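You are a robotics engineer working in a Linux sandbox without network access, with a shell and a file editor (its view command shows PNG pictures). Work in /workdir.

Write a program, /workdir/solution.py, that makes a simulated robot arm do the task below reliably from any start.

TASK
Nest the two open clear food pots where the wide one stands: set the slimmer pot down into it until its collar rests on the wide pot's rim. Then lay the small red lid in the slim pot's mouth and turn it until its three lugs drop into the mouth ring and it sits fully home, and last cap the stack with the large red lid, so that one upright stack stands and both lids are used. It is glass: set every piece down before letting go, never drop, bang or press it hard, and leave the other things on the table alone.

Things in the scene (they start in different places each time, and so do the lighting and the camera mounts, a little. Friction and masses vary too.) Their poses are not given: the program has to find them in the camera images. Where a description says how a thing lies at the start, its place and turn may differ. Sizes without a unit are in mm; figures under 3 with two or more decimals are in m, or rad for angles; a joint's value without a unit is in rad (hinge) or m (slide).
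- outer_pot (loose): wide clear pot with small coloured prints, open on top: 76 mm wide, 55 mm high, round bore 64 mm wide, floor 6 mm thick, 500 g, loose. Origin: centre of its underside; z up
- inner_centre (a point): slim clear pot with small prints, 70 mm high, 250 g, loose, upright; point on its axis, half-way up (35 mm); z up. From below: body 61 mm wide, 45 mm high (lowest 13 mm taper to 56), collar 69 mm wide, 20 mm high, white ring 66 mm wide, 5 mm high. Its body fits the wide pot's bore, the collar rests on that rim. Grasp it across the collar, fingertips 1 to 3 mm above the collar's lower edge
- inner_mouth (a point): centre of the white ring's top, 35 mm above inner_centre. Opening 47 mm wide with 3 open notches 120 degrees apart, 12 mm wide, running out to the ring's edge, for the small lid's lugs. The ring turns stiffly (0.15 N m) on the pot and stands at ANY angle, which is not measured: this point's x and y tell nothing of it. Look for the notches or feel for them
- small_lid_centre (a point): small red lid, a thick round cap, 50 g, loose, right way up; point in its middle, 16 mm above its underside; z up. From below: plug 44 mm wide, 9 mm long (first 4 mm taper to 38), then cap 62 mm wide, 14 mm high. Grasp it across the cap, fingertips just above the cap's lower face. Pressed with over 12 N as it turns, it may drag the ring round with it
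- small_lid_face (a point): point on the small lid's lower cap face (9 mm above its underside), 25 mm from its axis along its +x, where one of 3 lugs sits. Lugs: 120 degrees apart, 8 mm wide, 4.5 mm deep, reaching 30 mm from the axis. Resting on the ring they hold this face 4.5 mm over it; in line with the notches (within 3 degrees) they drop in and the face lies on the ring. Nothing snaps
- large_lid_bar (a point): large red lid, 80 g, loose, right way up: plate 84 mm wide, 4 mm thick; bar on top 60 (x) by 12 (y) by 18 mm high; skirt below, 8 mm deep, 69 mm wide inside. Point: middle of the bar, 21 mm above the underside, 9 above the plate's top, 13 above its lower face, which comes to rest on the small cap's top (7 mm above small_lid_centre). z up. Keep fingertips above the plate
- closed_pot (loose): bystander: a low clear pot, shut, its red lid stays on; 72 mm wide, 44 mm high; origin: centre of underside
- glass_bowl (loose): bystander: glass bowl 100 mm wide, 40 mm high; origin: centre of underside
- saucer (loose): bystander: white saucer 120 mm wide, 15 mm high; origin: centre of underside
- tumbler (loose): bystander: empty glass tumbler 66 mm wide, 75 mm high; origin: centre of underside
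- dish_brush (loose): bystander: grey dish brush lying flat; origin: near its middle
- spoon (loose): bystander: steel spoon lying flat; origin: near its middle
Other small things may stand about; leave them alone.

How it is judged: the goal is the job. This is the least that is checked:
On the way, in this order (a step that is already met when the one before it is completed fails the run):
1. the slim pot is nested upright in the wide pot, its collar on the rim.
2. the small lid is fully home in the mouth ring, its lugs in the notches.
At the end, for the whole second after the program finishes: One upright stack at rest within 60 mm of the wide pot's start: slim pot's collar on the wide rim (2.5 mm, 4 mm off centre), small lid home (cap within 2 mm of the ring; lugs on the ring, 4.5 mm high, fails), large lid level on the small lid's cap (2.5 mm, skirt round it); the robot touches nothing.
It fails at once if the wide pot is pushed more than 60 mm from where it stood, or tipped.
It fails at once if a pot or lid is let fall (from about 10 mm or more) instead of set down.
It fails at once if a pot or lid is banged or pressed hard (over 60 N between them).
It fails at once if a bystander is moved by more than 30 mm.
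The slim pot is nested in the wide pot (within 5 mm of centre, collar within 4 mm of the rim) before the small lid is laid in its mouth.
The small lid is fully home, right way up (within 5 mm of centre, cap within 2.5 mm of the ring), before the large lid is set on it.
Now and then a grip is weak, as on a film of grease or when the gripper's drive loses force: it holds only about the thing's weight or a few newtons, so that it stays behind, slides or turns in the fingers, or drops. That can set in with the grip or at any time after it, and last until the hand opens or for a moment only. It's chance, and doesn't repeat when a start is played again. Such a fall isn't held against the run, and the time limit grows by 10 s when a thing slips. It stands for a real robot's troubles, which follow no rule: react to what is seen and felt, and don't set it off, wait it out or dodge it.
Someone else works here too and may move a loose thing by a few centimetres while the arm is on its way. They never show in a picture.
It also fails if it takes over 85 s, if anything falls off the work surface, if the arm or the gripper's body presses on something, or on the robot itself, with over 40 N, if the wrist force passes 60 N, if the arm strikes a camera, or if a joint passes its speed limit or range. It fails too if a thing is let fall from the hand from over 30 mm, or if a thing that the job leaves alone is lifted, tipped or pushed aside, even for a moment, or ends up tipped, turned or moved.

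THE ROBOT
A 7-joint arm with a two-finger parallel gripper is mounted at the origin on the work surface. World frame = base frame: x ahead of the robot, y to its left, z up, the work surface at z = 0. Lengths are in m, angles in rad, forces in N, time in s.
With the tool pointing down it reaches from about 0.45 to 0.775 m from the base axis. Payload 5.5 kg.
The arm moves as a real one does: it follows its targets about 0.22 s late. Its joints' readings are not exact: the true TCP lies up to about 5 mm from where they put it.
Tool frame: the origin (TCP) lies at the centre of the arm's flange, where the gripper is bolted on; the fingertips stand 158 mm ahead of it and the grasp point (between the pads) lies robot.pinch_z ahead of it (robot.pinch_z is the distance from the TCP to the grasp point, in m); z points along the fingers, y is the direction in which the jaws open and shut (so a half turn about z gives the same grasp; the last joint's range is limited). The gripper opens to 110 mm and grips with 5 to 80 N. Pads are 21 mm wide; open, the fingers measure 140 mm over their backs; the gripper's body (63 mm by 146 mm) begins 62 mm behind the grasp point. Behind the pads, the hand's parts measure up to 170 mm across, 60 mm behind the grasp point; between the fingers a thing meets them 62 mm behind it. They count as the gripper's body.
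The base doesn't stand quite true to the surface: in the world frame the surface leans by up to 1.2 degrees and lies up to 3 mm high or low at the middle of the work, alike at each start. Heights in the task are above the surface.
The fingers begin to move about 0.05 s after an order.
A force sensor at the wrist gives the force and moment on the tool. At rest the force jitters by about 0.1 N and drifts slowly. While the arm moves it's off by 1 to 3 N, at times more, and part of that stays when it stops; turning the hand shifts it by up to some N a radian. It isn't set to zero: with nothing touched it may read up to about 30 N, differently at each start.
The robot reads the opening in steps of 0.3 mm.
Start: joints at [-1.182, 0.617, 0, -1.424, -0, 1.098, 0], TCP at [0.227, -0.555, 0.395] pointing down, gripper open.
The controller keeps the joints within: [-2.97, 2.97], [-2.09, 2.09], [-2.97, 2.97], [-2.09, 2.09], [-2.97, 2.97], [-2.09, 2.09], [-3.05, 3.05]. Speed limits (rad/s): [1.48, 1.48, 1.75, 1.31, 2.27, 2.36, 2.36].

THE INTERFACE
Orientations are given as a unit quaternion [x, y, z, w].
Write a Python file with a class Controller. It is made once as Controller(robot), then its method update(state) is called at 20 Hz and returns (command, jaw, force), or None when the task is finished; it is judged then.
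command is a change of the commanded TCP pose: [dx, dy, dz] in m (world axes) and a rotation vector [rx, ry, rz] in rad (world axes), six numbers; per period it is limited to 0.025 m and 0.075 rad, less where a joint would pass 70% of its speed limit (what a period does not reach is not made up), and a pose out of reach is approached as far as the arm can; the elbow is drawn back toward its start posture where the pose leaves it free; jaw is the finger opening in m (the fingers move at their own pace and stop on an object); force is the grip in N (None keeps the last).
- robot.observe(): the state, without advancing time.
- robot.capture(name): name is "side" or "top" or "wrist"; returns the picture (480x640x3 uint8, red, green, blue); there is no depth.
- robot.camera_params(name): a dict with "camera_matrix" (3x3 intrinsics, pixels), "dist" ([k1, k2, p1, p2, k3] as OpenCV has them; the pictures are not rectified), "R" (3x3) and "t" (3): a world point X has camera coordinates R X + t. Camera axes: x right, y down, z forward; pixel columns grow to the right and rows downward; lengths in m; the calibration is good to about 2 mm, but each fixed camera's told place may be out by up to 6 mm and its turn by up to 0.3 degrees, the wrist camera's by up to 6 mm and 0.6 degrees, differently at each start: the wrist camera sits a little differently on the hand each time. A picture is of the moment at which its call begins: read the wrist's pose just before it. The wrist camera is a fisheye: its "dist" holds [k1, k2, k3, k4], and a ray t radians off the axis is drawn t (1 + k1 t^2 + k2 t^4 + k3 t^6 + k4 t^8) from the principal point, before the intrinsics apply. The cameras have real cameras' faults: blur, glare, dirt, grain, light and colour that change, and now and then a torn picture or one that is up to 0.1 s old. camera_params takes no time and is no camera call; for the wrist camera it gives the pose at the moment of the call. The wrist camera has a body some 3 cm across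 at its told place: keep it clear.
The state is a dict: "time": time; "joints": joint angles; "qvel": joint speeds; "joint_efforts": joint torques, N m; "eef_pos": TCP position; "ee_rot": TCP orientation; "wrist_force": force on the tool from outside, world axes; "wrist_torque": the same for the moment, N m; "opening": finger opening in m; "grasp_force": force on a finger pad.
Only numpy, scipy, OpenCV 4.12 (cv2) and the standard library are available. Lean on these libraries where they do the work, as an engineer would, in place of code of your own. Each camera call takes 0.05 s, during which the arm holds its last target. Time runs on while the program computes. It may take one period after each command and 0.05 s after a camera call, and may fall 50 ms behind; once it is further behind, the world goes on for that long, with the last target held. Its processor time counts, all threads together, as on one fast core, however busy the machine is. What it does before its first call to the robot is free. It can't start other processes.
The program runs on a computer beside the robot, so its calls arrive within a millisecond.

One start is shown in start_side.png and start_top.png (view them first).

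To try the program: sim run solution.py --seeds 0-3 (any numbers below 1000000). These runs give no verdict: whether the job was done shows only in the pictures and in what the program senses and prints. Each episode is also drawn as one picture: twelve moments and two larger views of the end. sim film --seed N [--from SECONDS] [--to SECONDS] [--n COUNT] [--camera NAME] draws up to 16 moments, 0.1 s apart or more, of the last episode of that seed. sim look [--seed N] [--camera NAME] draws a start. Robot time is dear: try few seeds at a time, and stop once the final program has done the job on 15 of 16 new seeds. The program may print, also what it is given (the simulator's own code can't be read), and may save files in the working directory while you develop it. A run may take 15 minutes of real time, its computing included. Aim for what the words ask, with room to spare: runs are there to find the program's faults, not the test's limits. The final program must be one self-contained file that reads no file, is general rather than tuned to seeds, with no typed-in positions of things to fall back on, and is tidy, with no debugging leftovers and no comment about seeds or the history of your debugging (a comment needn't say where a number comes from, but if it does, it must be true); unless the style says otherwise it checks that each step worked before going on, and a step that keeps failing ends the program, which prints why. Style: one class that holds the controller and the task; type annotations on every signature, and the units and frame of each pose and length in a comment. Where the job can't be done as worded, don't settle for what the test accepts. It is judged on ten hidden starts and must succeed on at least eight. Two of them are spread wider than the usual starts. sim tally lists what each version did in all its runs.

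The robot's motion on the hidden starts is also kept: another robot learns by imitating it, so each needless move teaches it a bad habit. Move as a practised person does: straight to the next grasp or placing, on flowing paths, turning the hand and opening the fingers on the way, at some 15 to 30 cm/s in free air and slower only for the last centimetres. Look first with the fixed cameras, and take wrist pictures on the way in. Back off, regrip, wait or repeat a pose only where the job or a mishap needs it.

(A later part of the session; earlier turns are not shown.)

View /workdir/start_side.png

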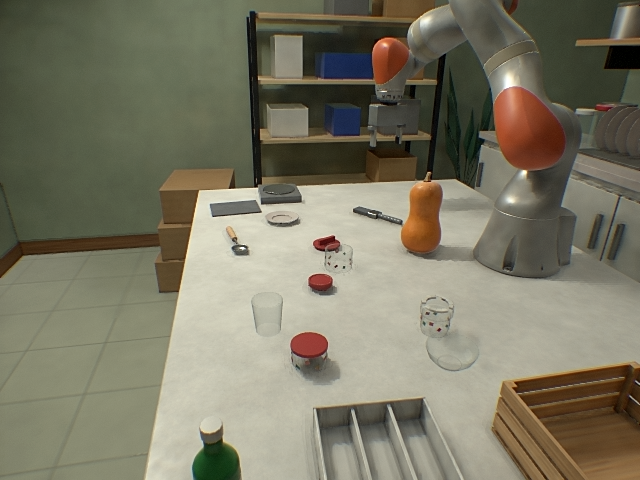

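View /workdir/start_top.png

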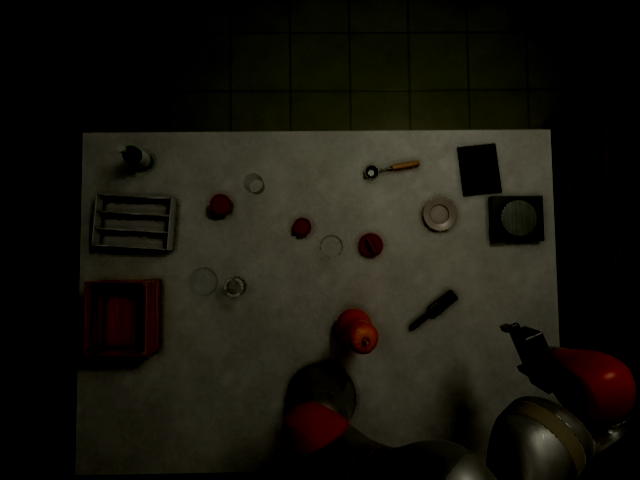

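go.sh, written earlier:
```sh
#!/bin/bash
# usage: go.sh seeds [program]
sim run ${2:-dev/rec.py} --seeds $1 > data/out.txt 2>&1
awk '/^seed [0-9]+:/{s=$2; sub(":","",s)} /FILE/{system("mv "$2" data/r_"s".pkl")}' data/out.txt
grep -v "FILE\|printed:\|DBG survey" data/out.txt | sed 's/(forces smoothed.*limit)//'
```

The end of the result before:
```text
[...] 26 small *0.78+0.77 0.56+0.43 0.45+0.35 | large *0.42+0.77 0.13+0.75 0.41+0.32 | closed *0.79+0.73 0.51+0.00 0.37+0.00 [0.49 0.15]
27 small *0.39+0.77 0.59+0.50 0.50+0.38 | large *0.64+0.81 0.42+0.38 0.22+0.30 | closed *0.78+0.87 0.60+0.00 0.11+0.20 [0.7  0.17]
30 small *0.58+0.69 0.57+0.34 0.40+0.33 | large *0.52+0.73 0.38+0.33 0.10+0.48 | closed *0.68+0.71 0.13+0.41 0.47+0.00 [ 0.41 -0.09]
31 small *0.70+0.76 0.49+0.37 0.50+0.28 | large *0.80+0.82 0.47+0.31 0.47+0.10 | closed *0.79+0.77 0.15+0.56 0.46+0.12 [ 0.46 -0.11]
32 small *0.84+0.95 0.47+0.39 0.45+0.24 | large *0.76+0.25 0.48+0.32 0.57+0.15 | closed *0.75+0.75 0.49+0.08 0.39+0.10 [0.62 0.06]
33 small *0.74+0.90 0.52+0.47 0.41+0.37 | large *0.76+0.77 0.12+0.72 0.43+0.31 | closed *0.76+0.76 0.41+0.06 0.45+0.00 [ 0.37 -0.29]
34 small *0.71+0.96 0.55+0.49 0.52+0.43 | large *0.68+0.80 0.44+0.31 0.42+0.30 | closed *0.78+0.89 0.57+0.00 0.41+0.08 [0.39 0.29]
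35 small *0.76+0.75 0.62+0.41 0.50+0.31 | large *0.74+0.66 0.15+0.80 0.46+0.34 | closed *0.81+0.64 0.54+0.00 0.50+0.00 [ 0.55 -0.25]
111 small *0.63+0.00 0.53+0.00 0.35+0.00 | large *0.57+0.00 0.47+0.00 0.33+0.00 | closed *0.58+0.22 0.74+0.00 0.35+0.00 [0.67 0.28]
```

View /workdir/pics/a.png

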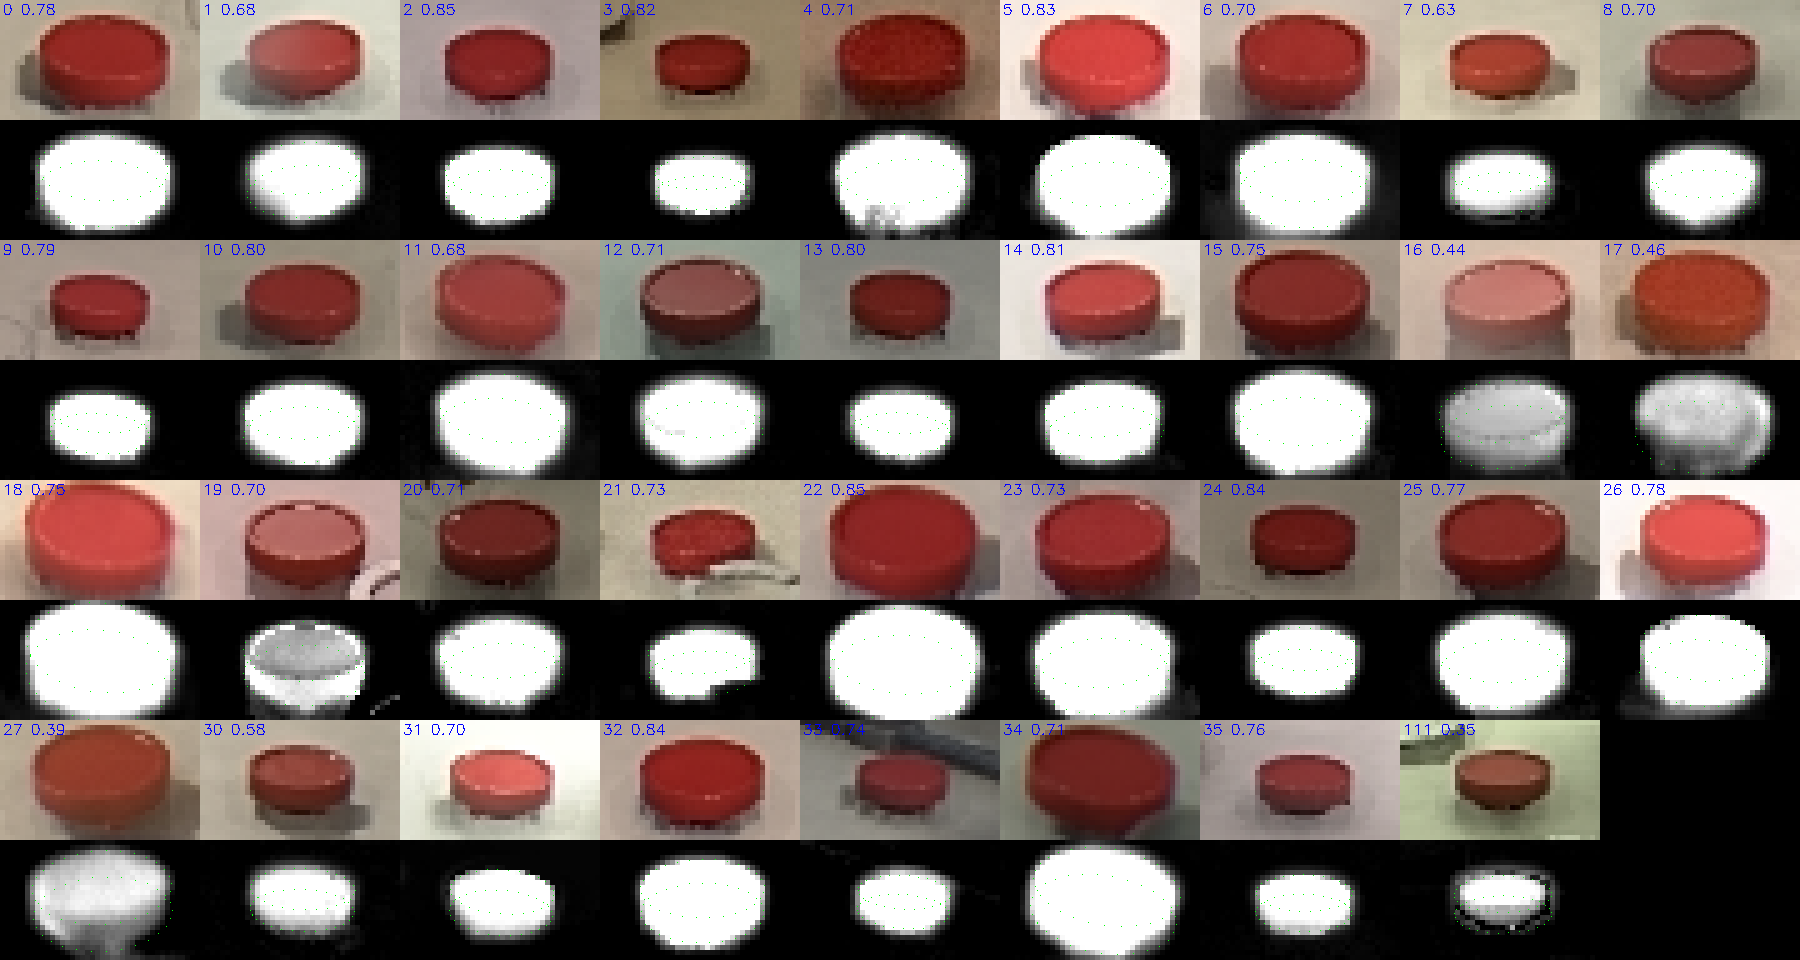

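```bash
cd /workdir && python3 - <<'E'
import sys,pickle; sys.path.insert(0,'dev')
from sur import *
T={sd:{n:p.pos[:2].copy() for n,p in run(sd)[0].pieces.items()} for sd in SEEDS}
T[111].update(small=np.array([.567,-.235]),closed=np.array([.675,.3125]))
pickle.dump(T,open('data/truth.pkl','wb'))
from ed import Ed
e=Ed()
e.r('''        return np.clip((red - green - 2 * np.maximum(green - blue, 0)) / (red + 0.25 * white.mean()) / 0.3, 0, 1)
''','''        orange = np.maximum(green - blue - 0.3 * np.abs(red - green), 0)
        return np.clip((red - green - 2 * orange) / (red + 0.25 * white.mean()) / 0.3, 0, 1)
''')
e.r('''            for peak, place in product(options[name], self.pieces[name].absent):
                peak.score -= 0.6 * (np.linalg.norm(peak.place - place) < 0.04)
''','''            for peak in options[name]:
                peak.score -= 0.6 * sum(np.linalg.norm(peak.place - place) < 0.04 for place in self.pieces[name].absent)
                if name in DISCS:  # where the side camera's line of sight through the lid meets the surface
                    stretch = side.centre[2] / (side.centre[2] - np.mean(DISCS[name][1:]))
                    peak.behind = side.centre[:2] + stretch * (peak.place - side.centre[:2])
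''')
e.r('''            return sum(peak.score for peak in choice) - np.sum(pdist(np.array([peak.place for peak in choice])) < 0.055)
''','''            """No two pieces stand in one place, and no two lids are the same red patch."""
            places = [peak.place for peak in choice]
            patches = [peak.behind for name, peak in zip(names, choice) if name in DISCS]
            clashes = sum(np.sum(pdist(np.reshape(spots, (-1, 2))) < 0.055) for spots in (places, patches))
            return sum(peak.score for peak in choice) - clashes
''')
e.r('''"""The best three places by the side camera''','''"""The best four places by the side camera''')
e.r('''        peaks = []
        for _ in range(3):''','''        peaks = []
        for _ in range(4):''')
e.r('''                floor = goal[2] + gate + max(cruise - goal[2] - gate, 0.0) * arch
''','''                hover = goal[2] + gate
                if not self.held and not self.pieces[target].sightings:  # something taller may stand there
                    hover = max(hover, TALLEST + 0.01)
                floor = hover + max(cruise - hover, 0.0) * arch
''')
e.r('''max(0.085, MOVES[name].entry + 0.02)''','''max(TALLEST + 0.01, MOVES[name].entry + 0.02)''')
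e.r('''LUG_DEPTH = 0.0045  # m
''','''LUG_DEPTH = 0.0045  # m
TALLEST = 0.075  # m, the tumbler's height
''')
e.save()
E
cat > dev/sur3.py <<'E'
import sys; sys.path.insert(0,'dev')
from sur import *
from itertools import product
T=pickle.load(open('data/truth.pkl','rb'))
for black in (0,1):
  M=[];Er=[];sc=[]
  for sd in SEEDS:
    t=time.process_time(); c,d=run(sd,black); t=time.process_time()-t; names=list(S.SIZES); good=bad=-9
    for ch in product(*c.P):
        m=sum(p.score for p in ch)-np.sum(S.pdist([p.place for p in ch])<.055)-np.sum(S.pdist([p.behind for p in ch[2:]])<.055)
        if all(np.linalg.norm(p.place-T[sd][n])<.045 for n,p in zip(names[:4],ch)): 
            if m>good: good=m; gs=[p.score for p in ch]
        else: bad=max(bad,m)
    M.append(good-bad); sc.append(gs); Er.append(max(np.linalg.norm(c.pieces[n].pos[:2]-T[sd][n]) for n in names))
  o=np.argsort(M)[:8]; print(black,[(SEEDS[i],round(float(M[i]),2)) for i in o],'err',np.sort(Er)[-4:]*1e3,'minscore',np.min(sc,0),t)
E
python3 dev/sur3.py
```

```text
0 [(14, 0.14), (18, 0.15), (4, 0.15), (12, 0.17), (6, 0.18), (35, 0.18), (17, 0.23), (13, 0.23)] err [ 5.15  5.59  7.   10.01] minscore [0.75 0.7  0.58 0.77 0.95] 0.28220463699999954
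1 [(12, 0.1), (26, 0.11), (14, 0.15), (6, 0.17), (18, 0.21), (35, 0.22), (17, 0.22), (5, 0.22)] err [16.01 19.01 19.42 23.14] minscore [0.67 0.57 0.49 0.58 0.81] 0.23787695800000108
```

```bash
cd /workdir && sed -i 's/        else: bad=max(bad,m)/        elif m>bad: bad=m; bs=[(n,p.place,round(float(p.score),2),round(float(p.side),2)) for n,p in zip(names,ch) if np.linalg.norm(p.place-T[sd][n])>.045]/; s/    M.append(good-bad);/    if good-bad<.25: print(sd,np.array(gs),bs)\n    M.append(good-bad);/' dev/sur3.py && python3 dev/sur3.py
```

```text
3 [0.94 1.05 1.63 1.5  1.74] [('wide', array([ 0.39, -0.43]), 0.7, 0.55)]
4 [0.87 0.9  1.58 1.49 1.66] [('wide', array([ 0.41, -0.37]), 0.72, 0.59)]
5 [0.91 0.87 1.67 1.57 1.76] [('slim', array([ 0.33, -0.3 ]), 0.62, 0.51)]
6 [0.86 0.78 1.34 1.36 1.53] [('slim', array([ 0.37, -0.34]), 0.6, 0.5)]
12 [0.95 0.82 1.47 1.55 1.56] [('slim', array([ 0.83, -0.1 ]), 0.65, 0.58)]
13 [1.03 0.83 1.59 1.51 1.69] [('slim', array([ 0.37, -0.37]), 0.6, 0.45)]
14 [0.97 0.87 1.66 1.46 1.63] [('slim', array([ 0.42, -0.39]), 0.73, 0.59)]
17 [0.84 1.03 1.54 1.47 1.62] [('wide', array([ 0.34, -0.41]), 0.62, 0.49)]
18 [0.75 0.93 1.56 1.55 1.72] [('wide', array([ 0.36, -0.33]), 0.6, 0.46)]
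19 [0.96 0.94 1.32 1.61 1.35] [('slim', array([ 0.41, -0.38]), 0.69, 0.54)]
35 [0.89 0.98 1.4  1.41 1.55] [('wide', array([ 0.38, -0.44]), 0.71, 0.58)]
0 [(14, 0.14), (18, 0.15), (4, 0.15), (12, 0.17), (6, 0.18), (35, 0.18), (17, 0.23), (13, 0.23)] err [ 5.15  5.59  7.   10.01] minscore [0.75 0.7  0.58 0.77 0.95] 0.28818416500000055
4 [0.82 0.77 0.81 0.81 0.92] [('wide', array([ 0.41, -0.37]), 0.59, 0.59)]
5 [0.78 0.73 0.83 0.75 0.95] [('slim', array([ 0.33, -0.3 ]), 0.51, 0.51)]
6 [0.81 0.67 0.71 0.74 0.87] [('slim', array([ 0.37, -0.34]), 0.5, 0.5)]
11 [0.9  0.71 0.7  0.84 0.93] [('slim', array([ 0.55, -0.21]), 0.47, 0.47)]
12 [0.83 0.68 0.74 0.8  0.86] [('slim', array([ 0.83, -0.1 ]), 0.58, 0.58)]
13 [0.9  0.69 0.84 0.76 0.89] [('slim', array([ 0.77, -0.13]), 0.46, 0.46)]
14 [0.87 0.74 0.84 0.72 0.84] [('slim', array([ 0.39, -0.35]), 0.59, 0.59)]
15 [0.92 0.71 0.78 0.85 0.99] [('slim', array([ 0.61, -0.31]), 0.48, 0.48)]
17 [0.71 0.91 0.78 0.73 0.89] [('wide', array([ 0.34, -0.41]), 0.49, 0.49)]
18 [0.67 0.82 0.76 0.77 0.96] [('wide', array([ 0.36, -0.33]), 0.46, 0.46)]
19 [0.83 0.79 0.73 0.87 0.81] [('slim', array([ 0.41, -0.38]), 0.54, 0.54)]
26 [0.83 0.57 0.82 0.58 0.98] [('slim', array([ 0.34, -0.32]), 0.46, 0.46)]
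35 [0.8  0.87 0.76 0.79 1.  ] [('wide', array([ 0.38, -0.44]), 0.58, 0.58)]
1 [(12, 0.1), (26, 0.11), (14, 0.15), (6, 0.17), (18, 0.21), (35, 0.22), (17, 0.22), (5, 0.22)] err [16.01 19.01 19.42 23.14] minscore [0.67 0.57 0.49 0.58 0.81] 0.23016292399999827
```

```bash
cd /workdir && python3 - <<'E'
import sys; sys.path.insert(0,'dev')
from ed import Ed
e=Ed()
e.r('''        piece = self.pieces[name]
        if piece.seen == -np.inf:  # never seen from close by: the fixed cameras took something else for it
            piece.absent.append(piece.pos[:2])
        piece.level = self.pieces["wide"].level
''','''        self.pieces[name].level = self.pieces["wide"].level
''')
e.r('''            elif self.time > waiting_since + 1.5:
''','''            elif target and self.time > waiting_since + 1.5:
                piece = self.pieces[target]
                if piece.seen == -np.inf:  # never seen from close by: the fixed cameras took something else for it
                    piece.absent.append(piece.pos[:2])
''')
e.r("peak.score < (0.55 if name in PRINTS else 0.3)","peak.score < (0.45 if name in PRINTS else 0.3)")
e.r('''            for peak in options[name]:
                peak.score -= 0.6 * sum(np.linalg.norm(peak.place - place) < 0.04 for place in self.pieces[name].absent)
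''','''            absent = self.pieces[name].absent
            for peak in options[name]:
                peak.score -= 0.6 * sum(np.linalg.norm(peak.place - place) < 0.04 for place in absent)
''')
e.save()
base=open('dev/rec.py').read()
# forced wrong identification: small lid sent to the closed pot, wide pot sent to an empty place
open('dev/inj.py','w').write(base.replace("    def inject(s,out): return out\n",'''    first=True
    def inject(s,out):
        if s.first:
            s.first=False; a,b=s.pieces['small'],s.pieces['closed']; a.pos,b.pos=b.pos+[0,-.03,0],a.pos
        return out
'''))
E
awk 'length>120{print FNR}' solution.py; dev/go.sh 111; dev/go.sh 36 dev/inj.py
```

```text
seed 111: ran (22.43 s, 0.48 s of it while the program computed)
  peaks : {'wrist_N': 14.85, 'joint_speed': 0.53}
    7.6 JUMP slim 2.6 [-9. -7. -0.]; slim touch 0.7 slide [0. 0. 0.] | seen [ 1.2 -0.1  0.8]
    14.9 JUMP small 8.2 [ -7. -11.  -0.]; small touch -0.8 slide [0. 0. 0.]; small touch -4.5 slide [0. 0. 0.] | seen [-0.3  0.5 -1.9]
    20.5 JUMP large 16.0 [ -9. -12.  -5.]; JUMP wide 18.2 [  1. -11.   0.]; JUMP wide 18.4 [ 1. 11.  0.]; large touch 0.4 slide [0. 0. 0.] | seen [-0.3  0.  -0.4]
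    The stack is complete after 21.1 s.
1 run
seed 36: ran (29.02 s, 0.47 s of it while the program computed)
  peaks : {'wrist_N': 16.8, 'joint_speed': 0.56}
    7.8 JUMP slim 2.4 [ 6. 17. -1.]; JUMP slim 2.7 [ -2. -11.   0.]; slim touch 0.3 slide [0. 0. 0.] | seen [-0.8 -0.3  0.9]
    12.5 s, small lid: the small lid is not seen where it was.
    22.1 small touch -0.3 slide [0. 0. 0.]; small touch -4.5 slide [0. 0. 0.] | seen [-0.6 -0.8 -1.3]
    27.1 large touch 0.7 slide [0. 0. 0.] | seen [ 0.1 -0.4 -0.4]
    The stack is complete after 27.7 s.
1 run
```

```bash
cd /workdir && md5sum solution.py && sim run solution.py --seeds 112-115 | sed 's/(forces smoothed.*limit)//' | grep -v printed:
```

```text
d997008baabf226242c4bc59937d5325  solution.py
seed 112: ran (23.37 s, 0.27 s of it while the program computed)
  peaks : {'wrist_N': 15.83, 'joint_speed': 0.5}
    The stack is complete after 22.1 s.
seed 113: ran (24.95 s, 0.25 s of it while the program computed)
  peaks : {'wrist_N': 13.38, 'joint_speed': 0.46}
    The stack is complete after 23.6 s.
seed 114: ran (22.59 s, 0.24 s of it while the program computed)
  peaks : {'wrist_N': 15.95, 'joint_speed': 0.53}
    The stack is complete after 21.3 s.
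seed 115: ran (23.82 s, 0.27 s of it while the program computed)
  peaks : {'wrist_N': 14.09, 'joint_speed': 0.5}
    The stack is complete after 22.5 s.
seed 112 drawn, picture: /workdir/pics/film_76_112.png
seed 113 drawn, picture: /workdir/pics/film_76_113.png
seed 114 drawn, picture: /workdir/pics/film_76_114.png
seed 115 drawn, picture: /workdir/pics/film_76_115.png
4 run
```

```bash
cd /workdir && sim run solution.py --seeds 116-119 | sed 's/(forces smoothed.*limit)//' | grep -v "printed:\|drawn"
```

```text
seed 116: ran (22.69 s, 0.24 s of it while the program computed)
  peaks : {'wrist_N': 11.88, 'joint_speed': 0.34}
    The stack is complete after 21.4 s.
seed 117: ran (24.93 s, 0.18 s of it while the program computed)
  peaks : {'wrist_N': 17.82, 'joint_speed': 0.55}; upsets: ['inner_pot was moved 29 mm at 3.1 s']
    The stack is complete after 23.6 s.
seed 118: ran (26.45 s, 0.25 s of it while the program computed)
  peaks : {'wrist_N': 14.27, 'joint_speed': 0.55}; upsets: ['inner_pot was moved 15 mm at 3.0 s']
    The stack is complete after 25.1 s.
seed 119: ran (3.13 s, 0.78 s of it while the program computed)
  peaks : {'wrist_N': 0.03, 'joint_speed': 0.0}
    Stopping: the fixed cameras do not show the small lid.
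4 run
```

```bash
cd /workdir && dev/go.sh 119; python3 dev/sur.py 119
```

View /workdir/pics/a.png

```text
seed 119: ran (3.39 s, 1.04 s of it while the program computed)
  peaks : {'wrist_N': 0.03, 'joint_speed': 0.0}
    Stopping: the fixed cameras do not show the small lid.
1 run
wide [508.   -7.5   0. ] ['[672.5 -15. ] side 0.58 top 0.12 tot 0.71', '[510.    7.5] side 0.64 top 0.05 tot 0.69', '[ 415. -390.] side 0.51 top 0.15 tot 0.66', '[655. 390.] side 0.38 top 0.15 tot 0.53']
slim [463.  117.5   0. ] ['[465.  132.5] side 0.90 top 0.12 tot 1.02', '[675.   0.] side 0.55 top 0.09 tot 0.64', '[665.  422.5] side 0.44 top 0.14 tot 0.58', '[ 415.  -352.5] side 0.47 top 0.10 tot 0.57']
small [0. 0. 0.] ['[655. 380.] side 0.52 top 0.37 tot 0.89', '[665.  -27.5] side 0.52 top 0.32 tot 0.84', '[690.  -77.5] side 0.01 top 0.00 tot 0.01', '[ 250. -550.] side 0.00 top 0.00 tot 0.00']
large [0. 0. 0.] ['[672.5 -40. ] side 0.68 top 0.79 tot 1.58', '[655. 385.] side 0.18 top 0.60 tot 0.61', '[ 250. -550.] side 0.00 top 0.00 tot -0.18', '[ 250.  -492.5] side 0.00 top 0.00 tot -0.18']
closed [0. 0. 0.] ['[665.  412.5] side 0.76 top 0.76 tot 1.70', '[677.5  27.5] side 0.54 top 0.00 tot 0.43', '[ 250. -550.] side 0.00 top 0.00 tot 0.18', '[ 250.  -492.5] side 0.00 top 0.00 tot 0.18']
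[ WARN:0@0.499] global loadsave.cpp:1063 imwrite_ Unsupported depth image for selected encoder is fallbacked to CV_8U.
```

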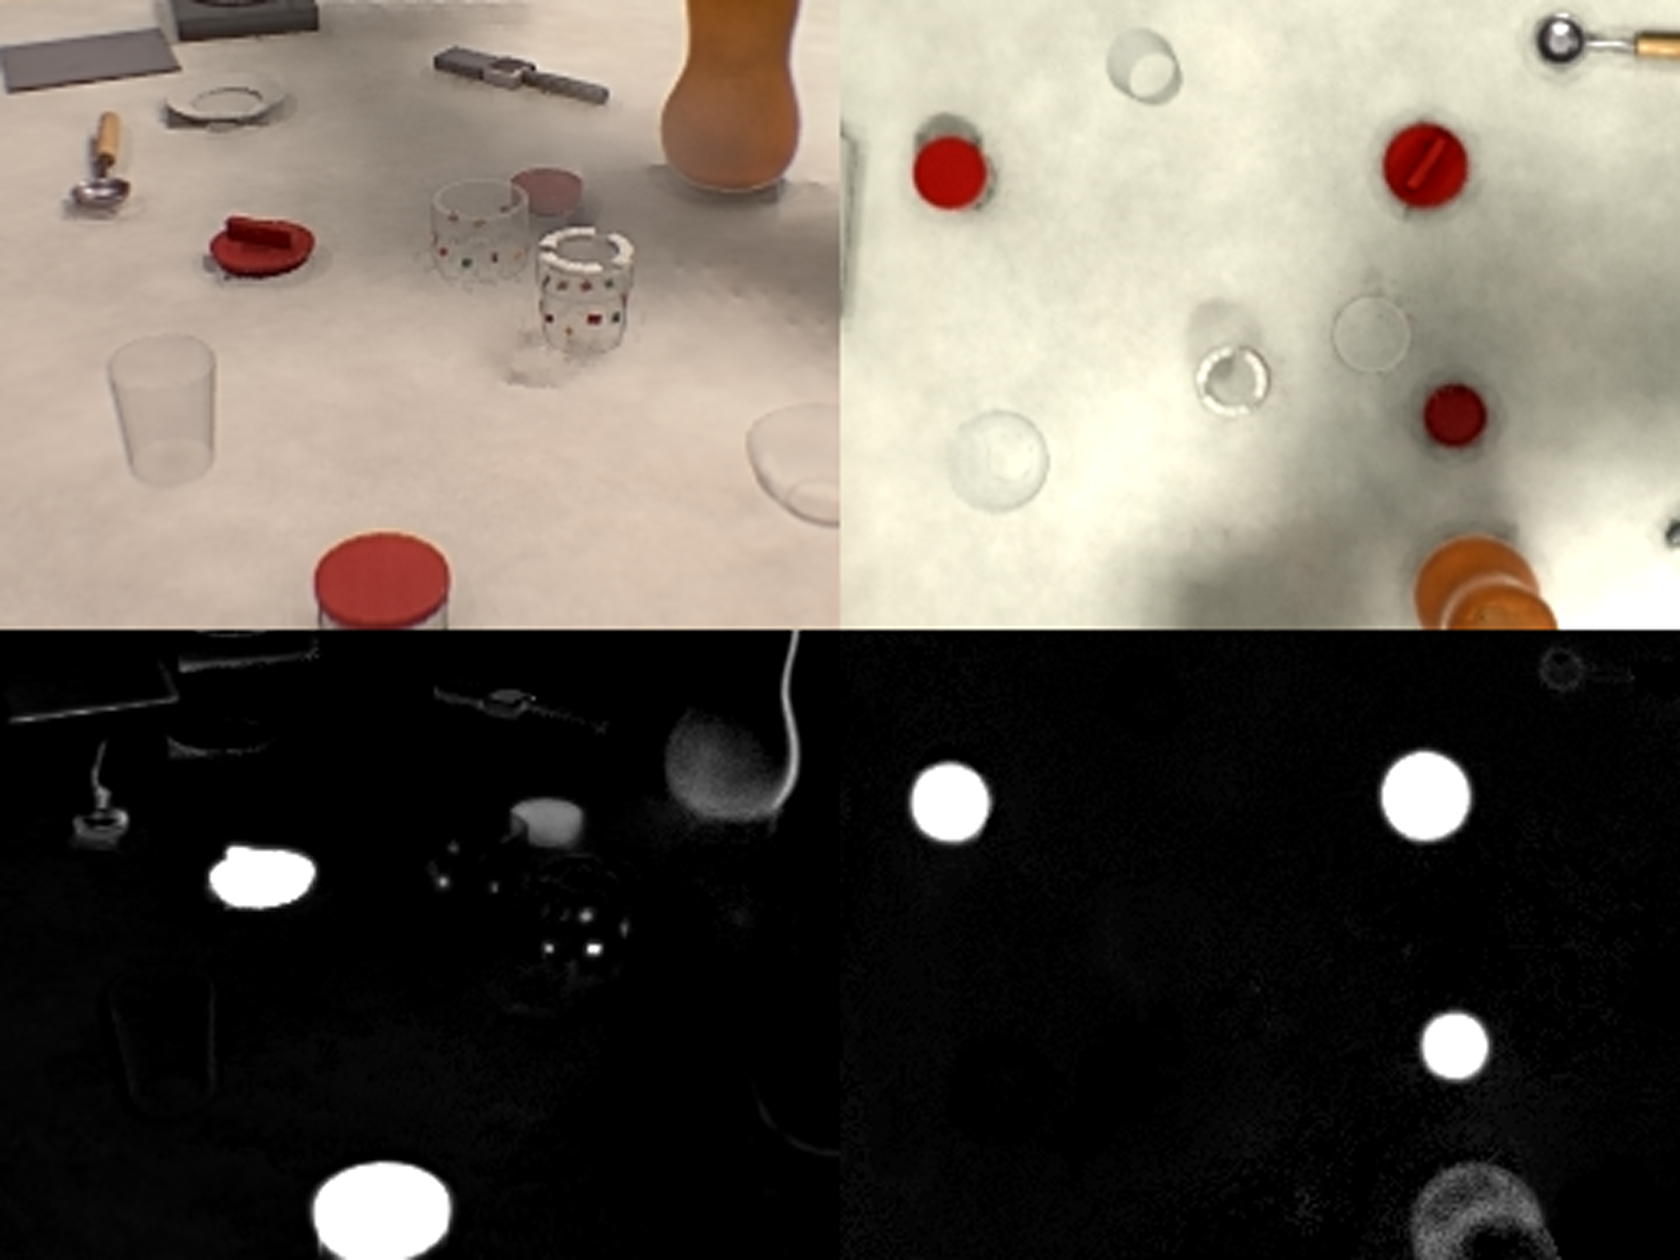

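```bash
cd /workdir && cat > dev/cap.py <<'E'
import pickle,os
class Controller:
    def __init__(s,r): s.r=r
    def update(s,st):
        d={'st':st}
        for n,k in (('wrist',1),('side',3),('top',1)): d[n]=(s.r.camera_params(n),[s.r.capture(n) for _ in range(k)])
        f=f'/workdir/data/cap_{os.getpid()}.pkl'; pickle.dump(d,open(f,'wb')); print('FILE',f)
E
for r in 200-209 210-219 220-229 230-239; do sim run dev/cap.py --seeds $r > data/out.txt 2>&1; awk '/^seed [0-9]+:/{s=$2; sub(":","",s)} /FILE/{system("mv "$2" data/s_"s".pkl")}' data/out.txt; done; head -3 data/out.txt; ls data/s_2??.pkl | wc -l
```

```text
seed 230: ran (1.55 s)
  peaks (forces smoothed over 0.04 s; joint_speed as a share of its limit): {'wrist_N': 0.03, 'joint_speed': 0.0}
  printed:
40
```

```bash
cd /workdir && cp solution.py dev/sol_v2.py && python3 - <<'E'
import sys; sys.path.insert(0,'dev')
from ed import Ed
e=Ed()
e.r('''        edges = self._on_grid(cv2.magnitude(cv2.Sobel(top_grey, -1, 1, 0), cv2.Sobel(top_grey, -1, 0, 1)), top, 0.05)
''','''        edges = self._on_grid(cv2.magnitude(cv2.Sobel(top_grey, -1, 1, 0), cv2.Sobel(top_grey, -1, 0, 1)), top, 0.05)
''')
e.r('''                ring = np.zeros((41, 41), np.float32)
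                cv2.circle(ring, (20, 20), round((SIZES[name][0] - 0.003) / GRID_STEP), 1.0, 3)
                from_side, yaws[name] = self._print_score(name, spots, side)
                from_top = 0.15 * cv2.filter2D(busy, -1, ring / ring.sum())
''','''                from_side, yaws[name] = self._print_score(name, spots, side)
                from_top = 0.5 * self._rim_score(name, top_grey, top)
''')
e.r('''        score = from_side + cv2.dilate(from_top, np.ones((2 * rows + 1, 2 * columns + 1), np.uint8)) * (from_side > 0.1)
''','''        nearby = cv2.dilate(from_top, np.ones((2 * rows + 1, 2 * columns + 1), np.uint8))
        score = from_side + 0.9 * nearby + 0.1 * from_top
''')
e.r('''"""The best four places by the side camera (m, table frame), helped by the top one's scores nearby.''','''"""The best four places (m, table frame) by the side camera's scores and the top one's nearby.''')
e.r('''    @staticmethod
    def _redness(''','''    def _rim_score(self, name: str, grey: Array, camera: Camera) -> Array:
        """How well the edges in the top picture follow a pot's rim, with the pot on each grid cell (0 to 1)."""
        radius, height = SIZES[name]
        view = self._on_grid(grey, camera, height)
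        slope = cv2.Sobel(view, -1, 1, 0) + 1j * cv2.Sobel(view, -1, 0, 1)
        heading = slope**2 / (np.abs(slope) ** 2 + (2 * np.median(np.abs(slope))) ** 2 + 1e-6)  # at twice the angle
        rows, columns = np.mgrid[-20:21, -20:21] * GRID_STEP
        band = np.exp(-((np.hypot(rows, columns) - radius + 0.003) / 0.005) ** 2)
        circle = band / band.sum() * np.exp(2j * np.arctan2(rows, columns))
        return cv2.filter2D(heading.real, -1, circle.real) + cv2.filter2D(heading.imag, -1, circle.imag)

    @staticmethod
    def _redness(''')
e.r('''        return np.clip((red - green - 2 * orange) / (red + 0.25 * white.mean()) / 0.3, 0, 1)
''','''        redness = np.clip((red - green - 2 * orange) / (red + 0.25 * white.mean()), 0, 0.3).astype(np.float32)
        strongest = cv2.dilate(cv2.blur(redness, (5, 5)), np.ones((15, 15), np.uint8))  # a smudge pales a lid
        return np.minimum(redness / np.maximum(strongest, 0.1), 1)
''')
e.save()
E
sed -i "s/^SEEDS=.*/SEEDS=list(range(28))+list(range(30,37))+[111,119]+list(range(200,240))/" dev/sur.py
cat > dev/sur4.py <<'E'
import sys; sys.path.insert(0,'dev')
from sur import *
out=[]; T={}
for sd in SEEDS[-43:]:
    c,d=run(sd); T[sd]={n:p.pos[:2].copy() for n,p in c.pieces.items()}; t=[]
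    for nm,w in (('side',np.s_[190:400,170:470]),('top',np.s_[150:360,170:470])):
        cam=c._told_camera(nm); v=cv2.undistort(d[nm][1][0],cam.K,cam.dist); v=np.clip(v*(150/np.median(v[w]+1.)),0,255).astype(np.uint8)
        for n,p in c.pieces.items():
            u=c._project(cam,p.pos+[0,0,S.SIZES[n][1]]); cv2.putText(v,n[:2].upper(),(int(u[0])-8,int(u[1])-12),0,.4,(0,0,255)); cv2.circle(v,(int(u[0]),int(u[1])),1,(0,255,255),-1)
        t.append(v[w])
    t=np.hstack(t); cv2.putText(t,f'{sd} {c.ok}',(2,14),0,.5,(255,0,0)); out.append(t)
pickle.dump(T,open('data/truth2.pkl','wb'))
while len(out)%24: out.append(out[0]*0)
for k in (0,1): cv2.imwrite(f'pics/s{k}.png',np.vstack([np.hstack(out[i:i+3]) for i in range(24*k,24*k+24,3)])[...,::-1])
E
python3 dev/sur4.py
```

View /workdir/pics/s0.png

View /workdir/pics/s1.png

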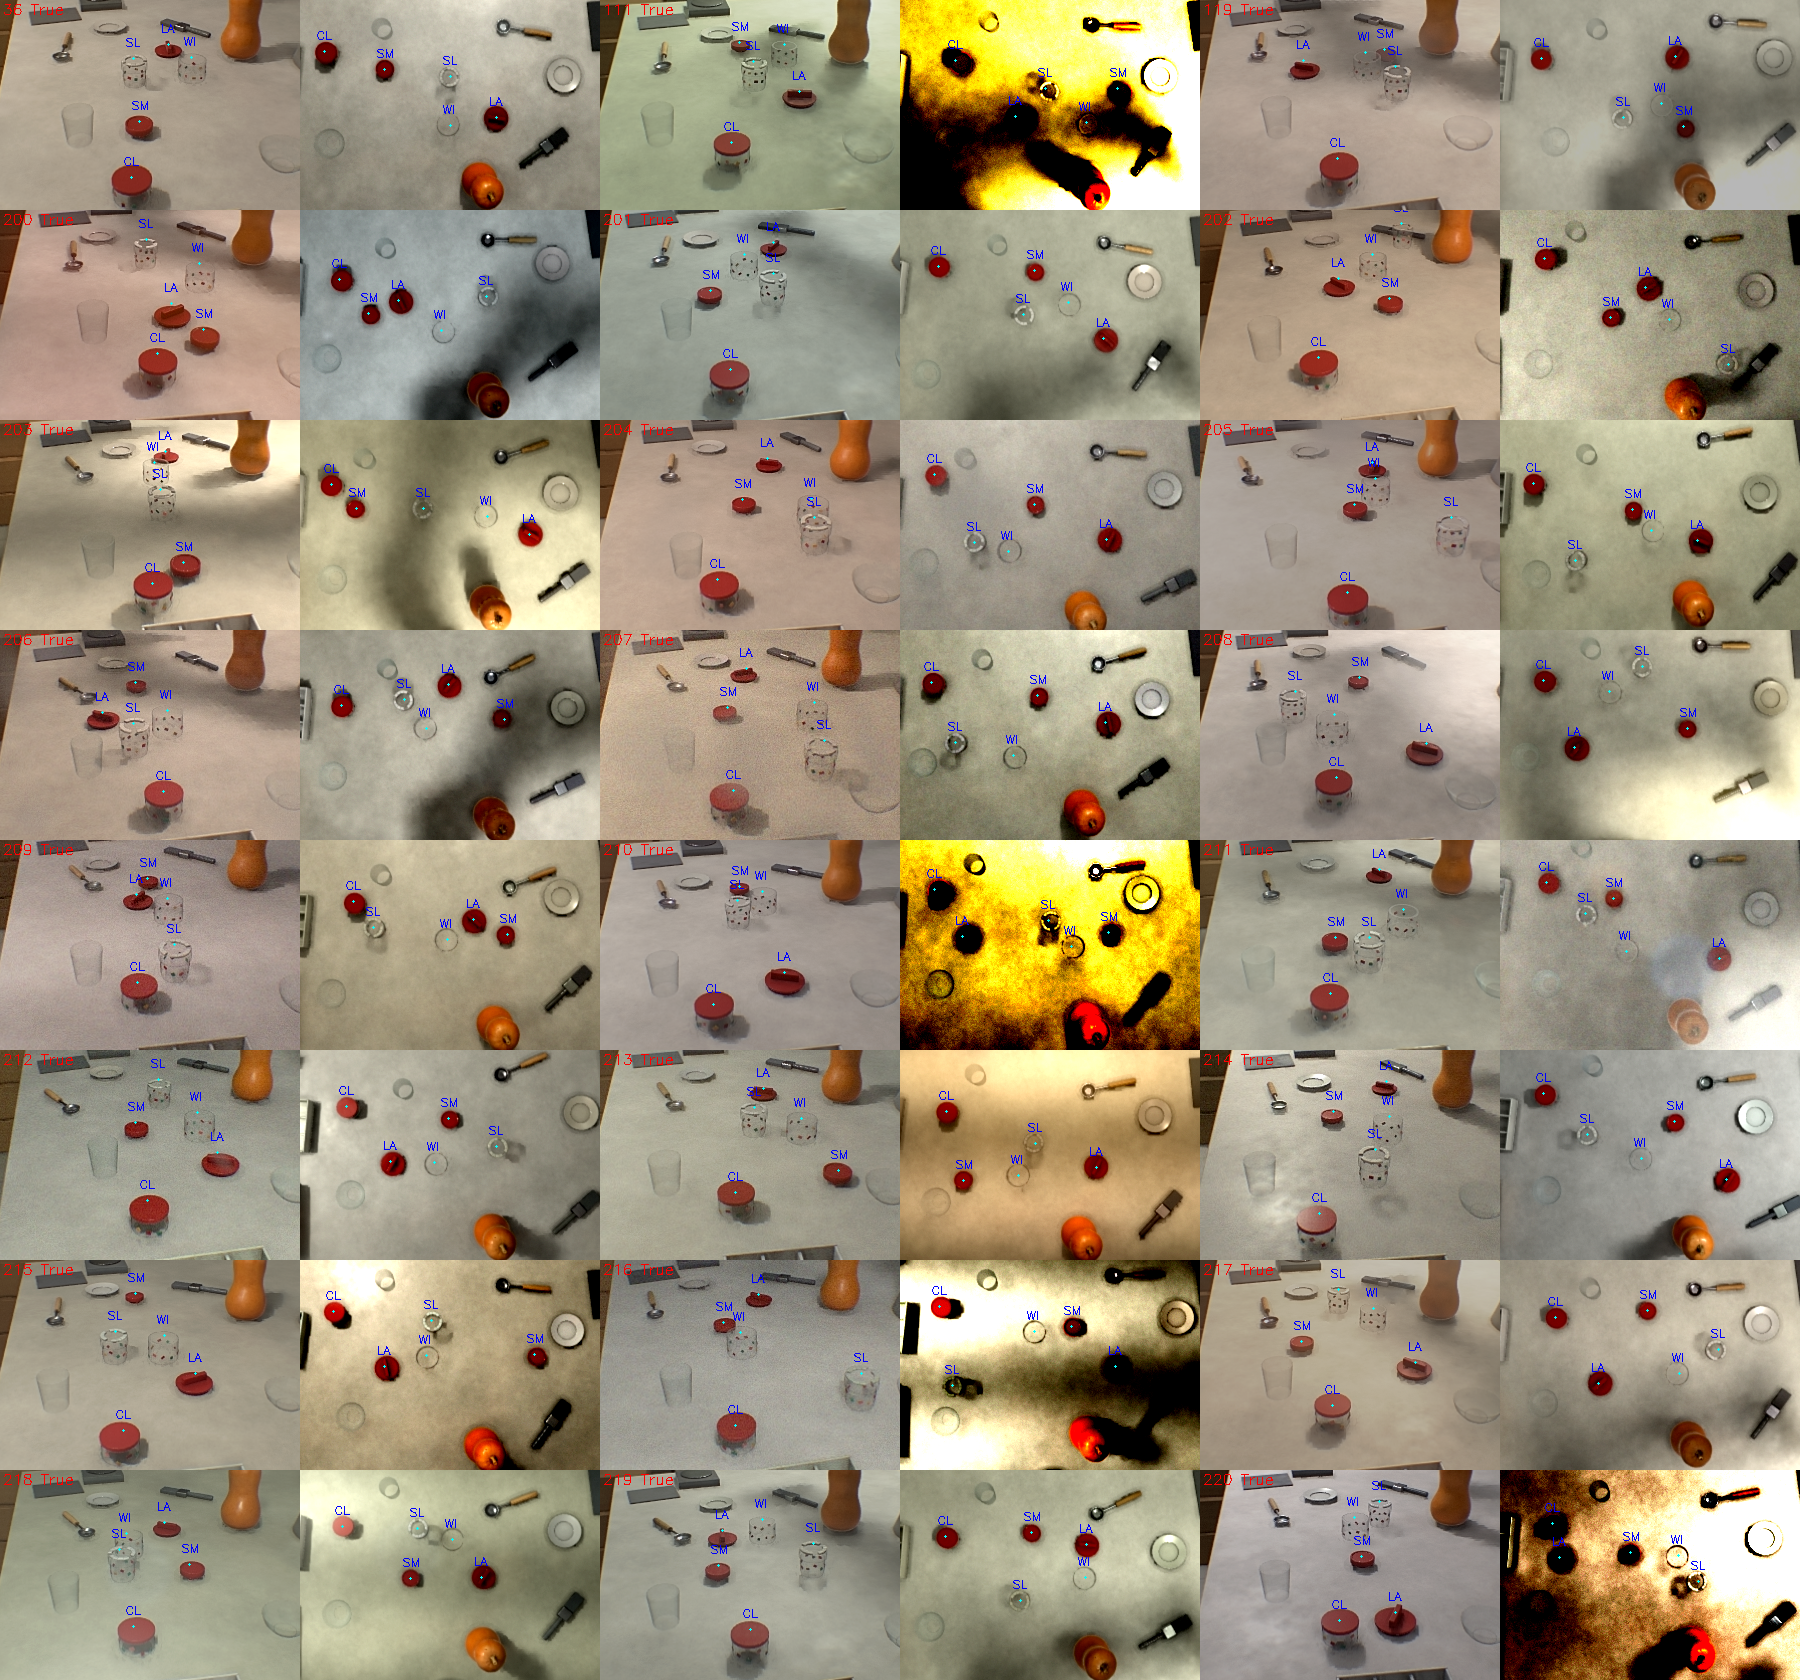

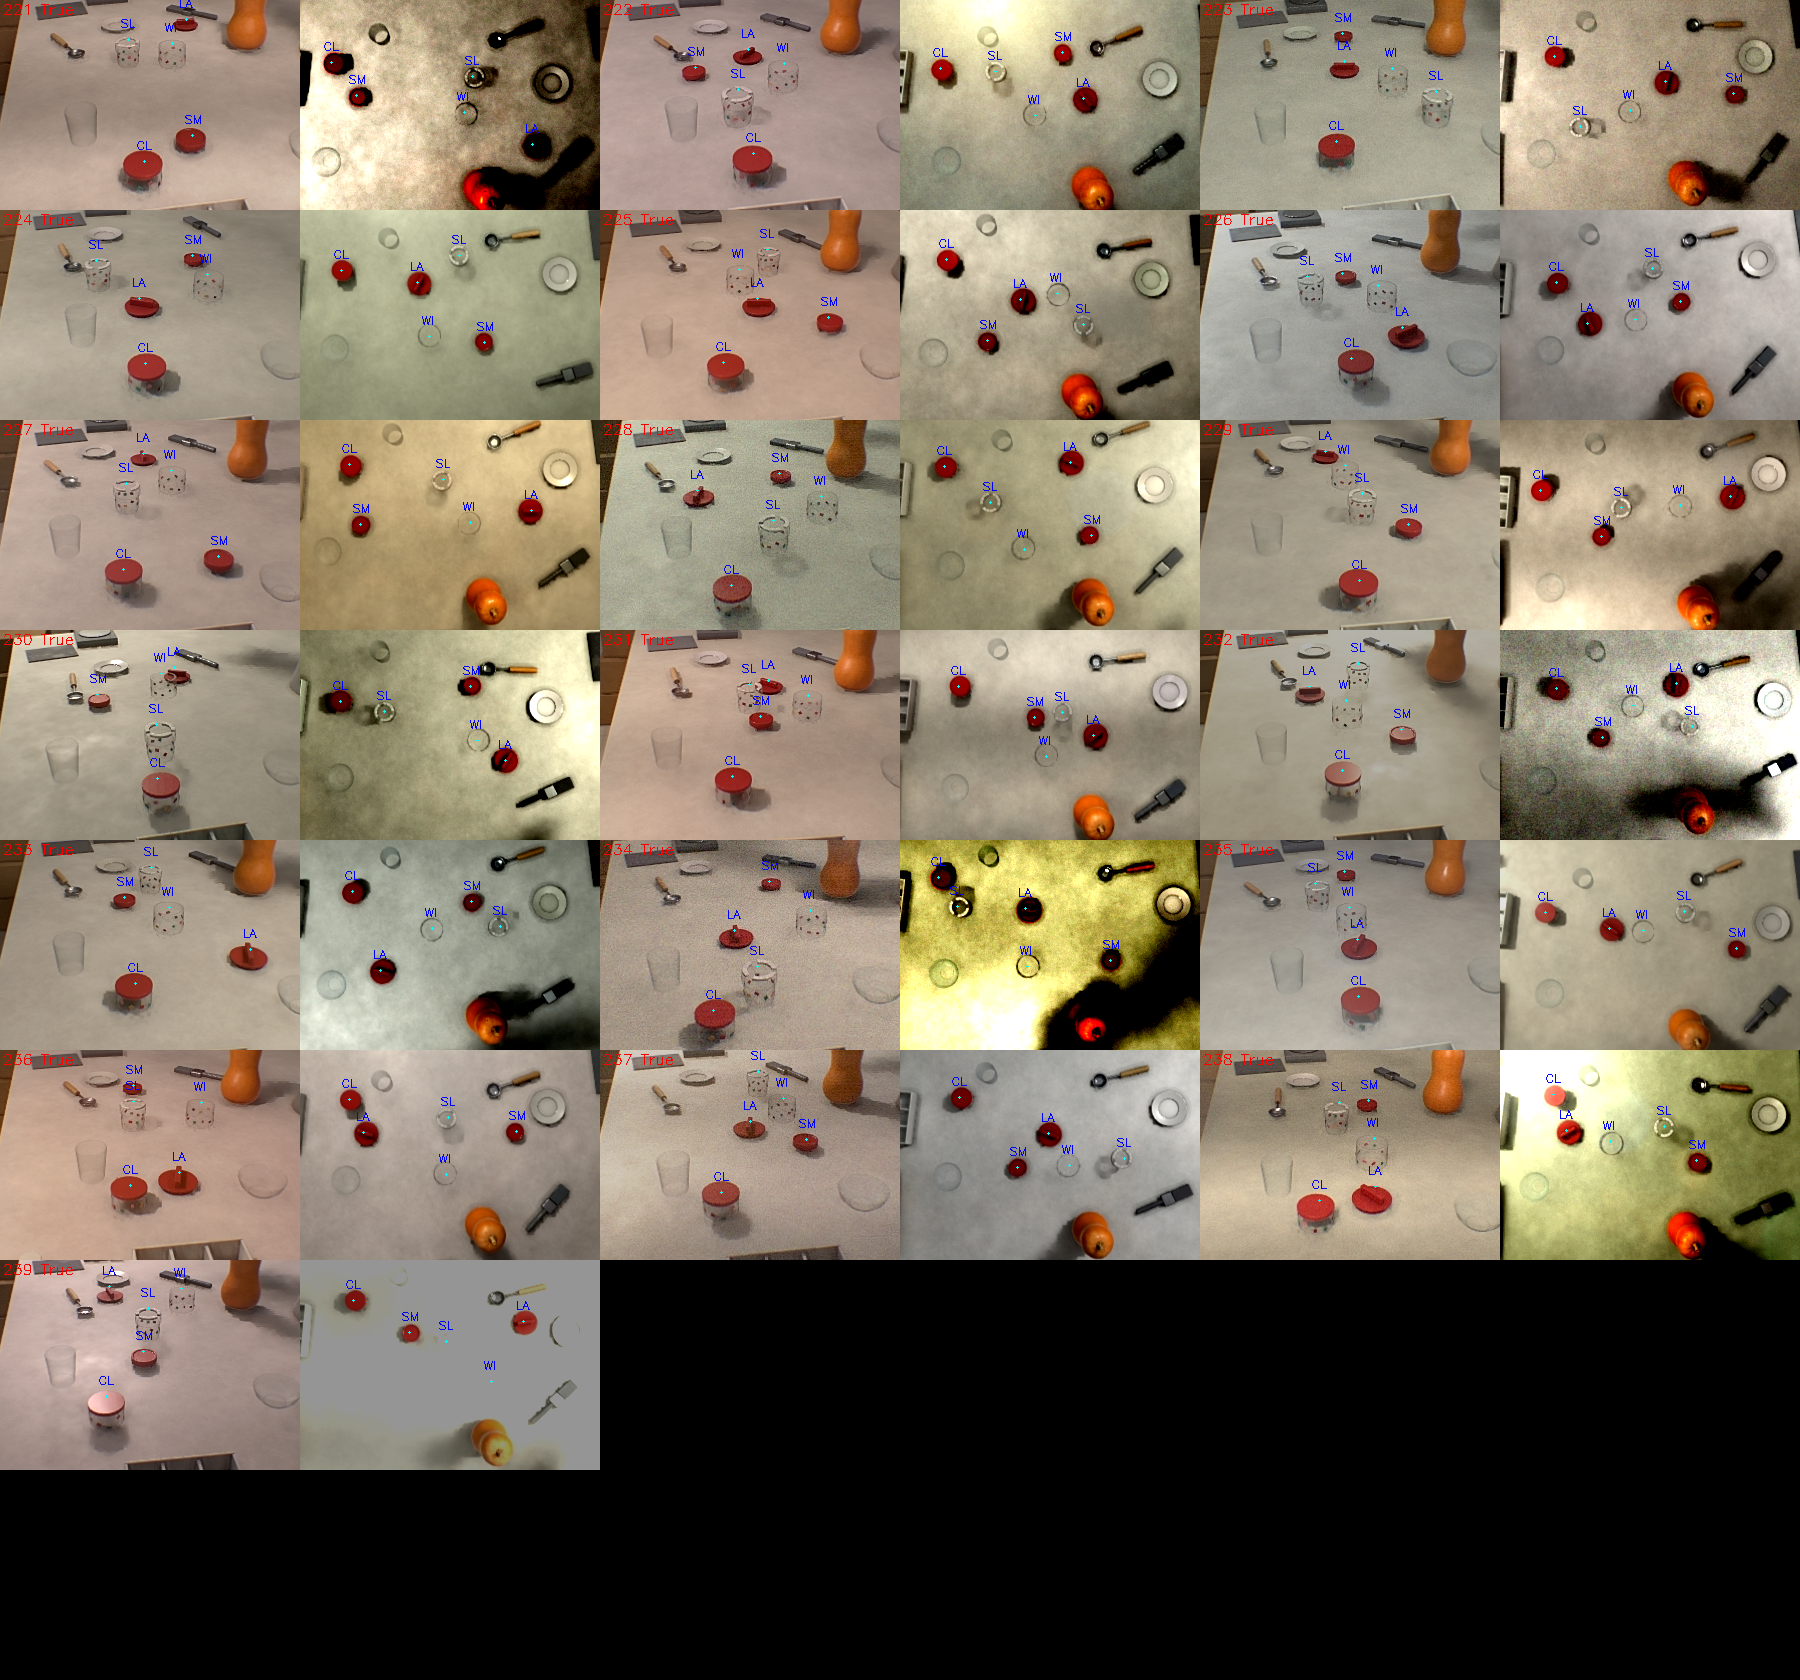

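```bash
cd /workdir && python3 - <<'E'
import pickle
T=pickle.load(open('data/truth.pkl','rb')); T.update(pickle.load(open('data/truth2.pkl','rb'))); pickle.dump(T,open('data/truth.pkl','wb'))
E
sed -i "s/    if black: d\['top'\]=.*/    if black==1: d['top']=(d['top'][0],[d['top'][1][0]*0])\n    if black==2: d['side']=(d['side'][0],[(.3*i+.7*np.median(i[200:360,200:440],(0,1))).astype(np.uint8) for i in d['side'][1]])/" dev/sur.py
sed -i 's/for black in (0,1)/for black in (0,1,2)/; s/good-bad<.25/good-bad<.13/' dev/sur3.py; python3 dev/sur3.py
python3 - <<'E'
import sys; sys.path.insert(0,'dev')
from sur import *
o=[]
for sd in range(200,240):
    d=start(sd); c=S.Controller(Fake(d)); c._sense(d['st']); ok=c._calibrate_eye(); told=c._moved(c._told_camera("wrist"), c.R.T, -c.R.T @ c.pos)
    o.append((ok,np.linalg.norm(c.eye.centre-told.centre)*1e3))
print([200+i for i,x in enumerate(o) if not x[0]],np.sort([x[1] for x in o]))
E
```

```text
14 [1.11 0.92 1.62 1.42 1.58] [('slim', array([ 0.42, -0.4 ]), 0.85, 0.58)]
119 [0.79 1.12 1.26 1.51 1.64] [('wide', array([ 0.42, -0.39]), 0.77, 0.51)]
216 [1.15 1.09 1.39 0.76 1.76] [('large', array([ 0.26, -0.1 ]), 0.66, 0.19)]
218 [0.99 0.89 1.63 1.53 1.54] [('slim', array([ 0.72, -0.13]), 0.8, 0.45)]
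228 [1.27 0.88 1.56 1.56 1.59] [('slim', array([ 0.77, -0.13]), 0.82, 0.45)]
239 [0.88 1.17 1.51 1.27 1.66] [('wide', array([ 0.72, -0.15]), 0.8, 0.45)]
0 [(119, 0.02), (228, 0.06), (14, 0.07), (239, 0.08), (218, 0.09), (216, 0.09), (13, 0.14), (12, 0.15)] err [4.53 5.15 5.59 7.  ] minscore [0.79 0.75 0.58 0.73 0.93] 0.28637597200000187
12 [0.83 0.68 0.74 0.8  0.87] [('slim', array([ 0.83, -0.1 ]), 0.58, 0.58)]
26 [0.83 0.57 0.82 0.6  0.98] [('slim', array([ 0.34, -0.32]), 0.46, 0.46)]
119 [0.64 0.9  0.54 0.81 0.94] [('wide', array([ 0.42, -0.36]), 0.54, 0.54)]
202 [0.83 0.58 0.84 0.85 0.88] [('slim', array([ 0.41, -0.35]), 0.51, 0.51)]
228 [0.98 0.63 0.77 0.83 0.83] [('slim', array([0.55, 0.15]), 0.56, 0.56)]
234 [0.83 0.69 0.81 0.8  0.81] [('slim', array([ 0.35, -0.39]), 0.61, 0.61)]
1 [(228, 0.07), (202, 0.08), (234, 0.08), (119, 0.1), (12, 0.1), (26, 0.11), (14, 0.15), (6, 0.17)] err [23.14 23.35 28.   31.26] minscore [0.64 0.57 0.54 0.6  0.68] 0.22648952400000155
10 [0.86 0.74 1.22 1.23 1.42] [('slim', array([ 0.78, -0.18]), 0.66, 0.3)]
13 [0.92 0.64 1.28 1.18 1.53] [('slim', array([ 0.77, -0.15]), 0.56, 0.2)]
15 [1.04 0.58 1.25 1.29 1.5 ] [('slim', array([ 0.78, -0.18]), 0.65, 0.29)]
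24 [0.79 0.71 1.38 1.04 1.56] [('slim', array([ 0.76, -0.13]), 0.63, 0.27)]
26 [0.88 0.58 1.22 1.   1.46] [('slim', array([ 0.78, -0.12]), 0.59, 0.21)]
111 [0.84 0.85 1.28 1.27 1.49] [('small', array([0.42, 0.03]), 0.37, 0.0)]
119 [0.84 0.85 1.28 1.27 1.49] [('wide', array([ 0.8, -0.2]), 0.49, 0.23)]
202 [0.74 0.6  1.26 1.18 1.4 ] [('slim', array([ 0.76, -0.15]), 0.61, 0.27)]
209 [0.96 0.63 1.32 1.29 1.56] [('slim', array([ 0.42, -0.39]), 0.51, 0.2)]
216 [0.86 0.64 1.14 0.45 1.67] [('slim', array([ 0.79, -0.18]), 0.55, 0.19)]
218 [0.68 0.57 1.33 1.23 1.42] [('slim', array([ 0.71, -0.17]), 0.59, 0.23)]
225 [0.81 0.59 1.19 1.02 1.44] [('slim', array([ 0.73, -0.2 ]), 0.51, 0.19)]
228 [1.01 0.72 1.28 1.32 1.56] [('slim', array([ 0.77, -0.13]), 0.62, 0.23)]
231 [0.69 0.79 1.19 0.93 1.41] [('wide', array([ 0.76, -0.12]), 0.59, 0.3)]
239 [0.65 0.91 1.29 1.22 1.1 ] [('wide', array([ 0.72, -0.16]), 0.6, 0.25)]
2 [(119, -13.75), (111, -12.0), (15, -0.08), (218, -0.02), (26, -0.01), (202, -0.01), (239, 0.05), (10, 0.07)] err [283.16 306.47 351.08 408.72] minscore [0.56 0.57 0.46 0.43 0.76] 0.25524492899999984
[] [1.79 2.18 2.22 2.22 2.84 2.86 2.93 2.94 2.96 3.02 3.05 3.18 3.52 3.81 3.82 3.98 4.1  4.11 4.24 4.39 4.43 4.89 5.1  5.15 5.19 5.21 5.25 5.37 5.4  5.41 5.41 5.49 5.56 5.56 5.62 5.71 5.82 5.84 6.53 6.53]
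```

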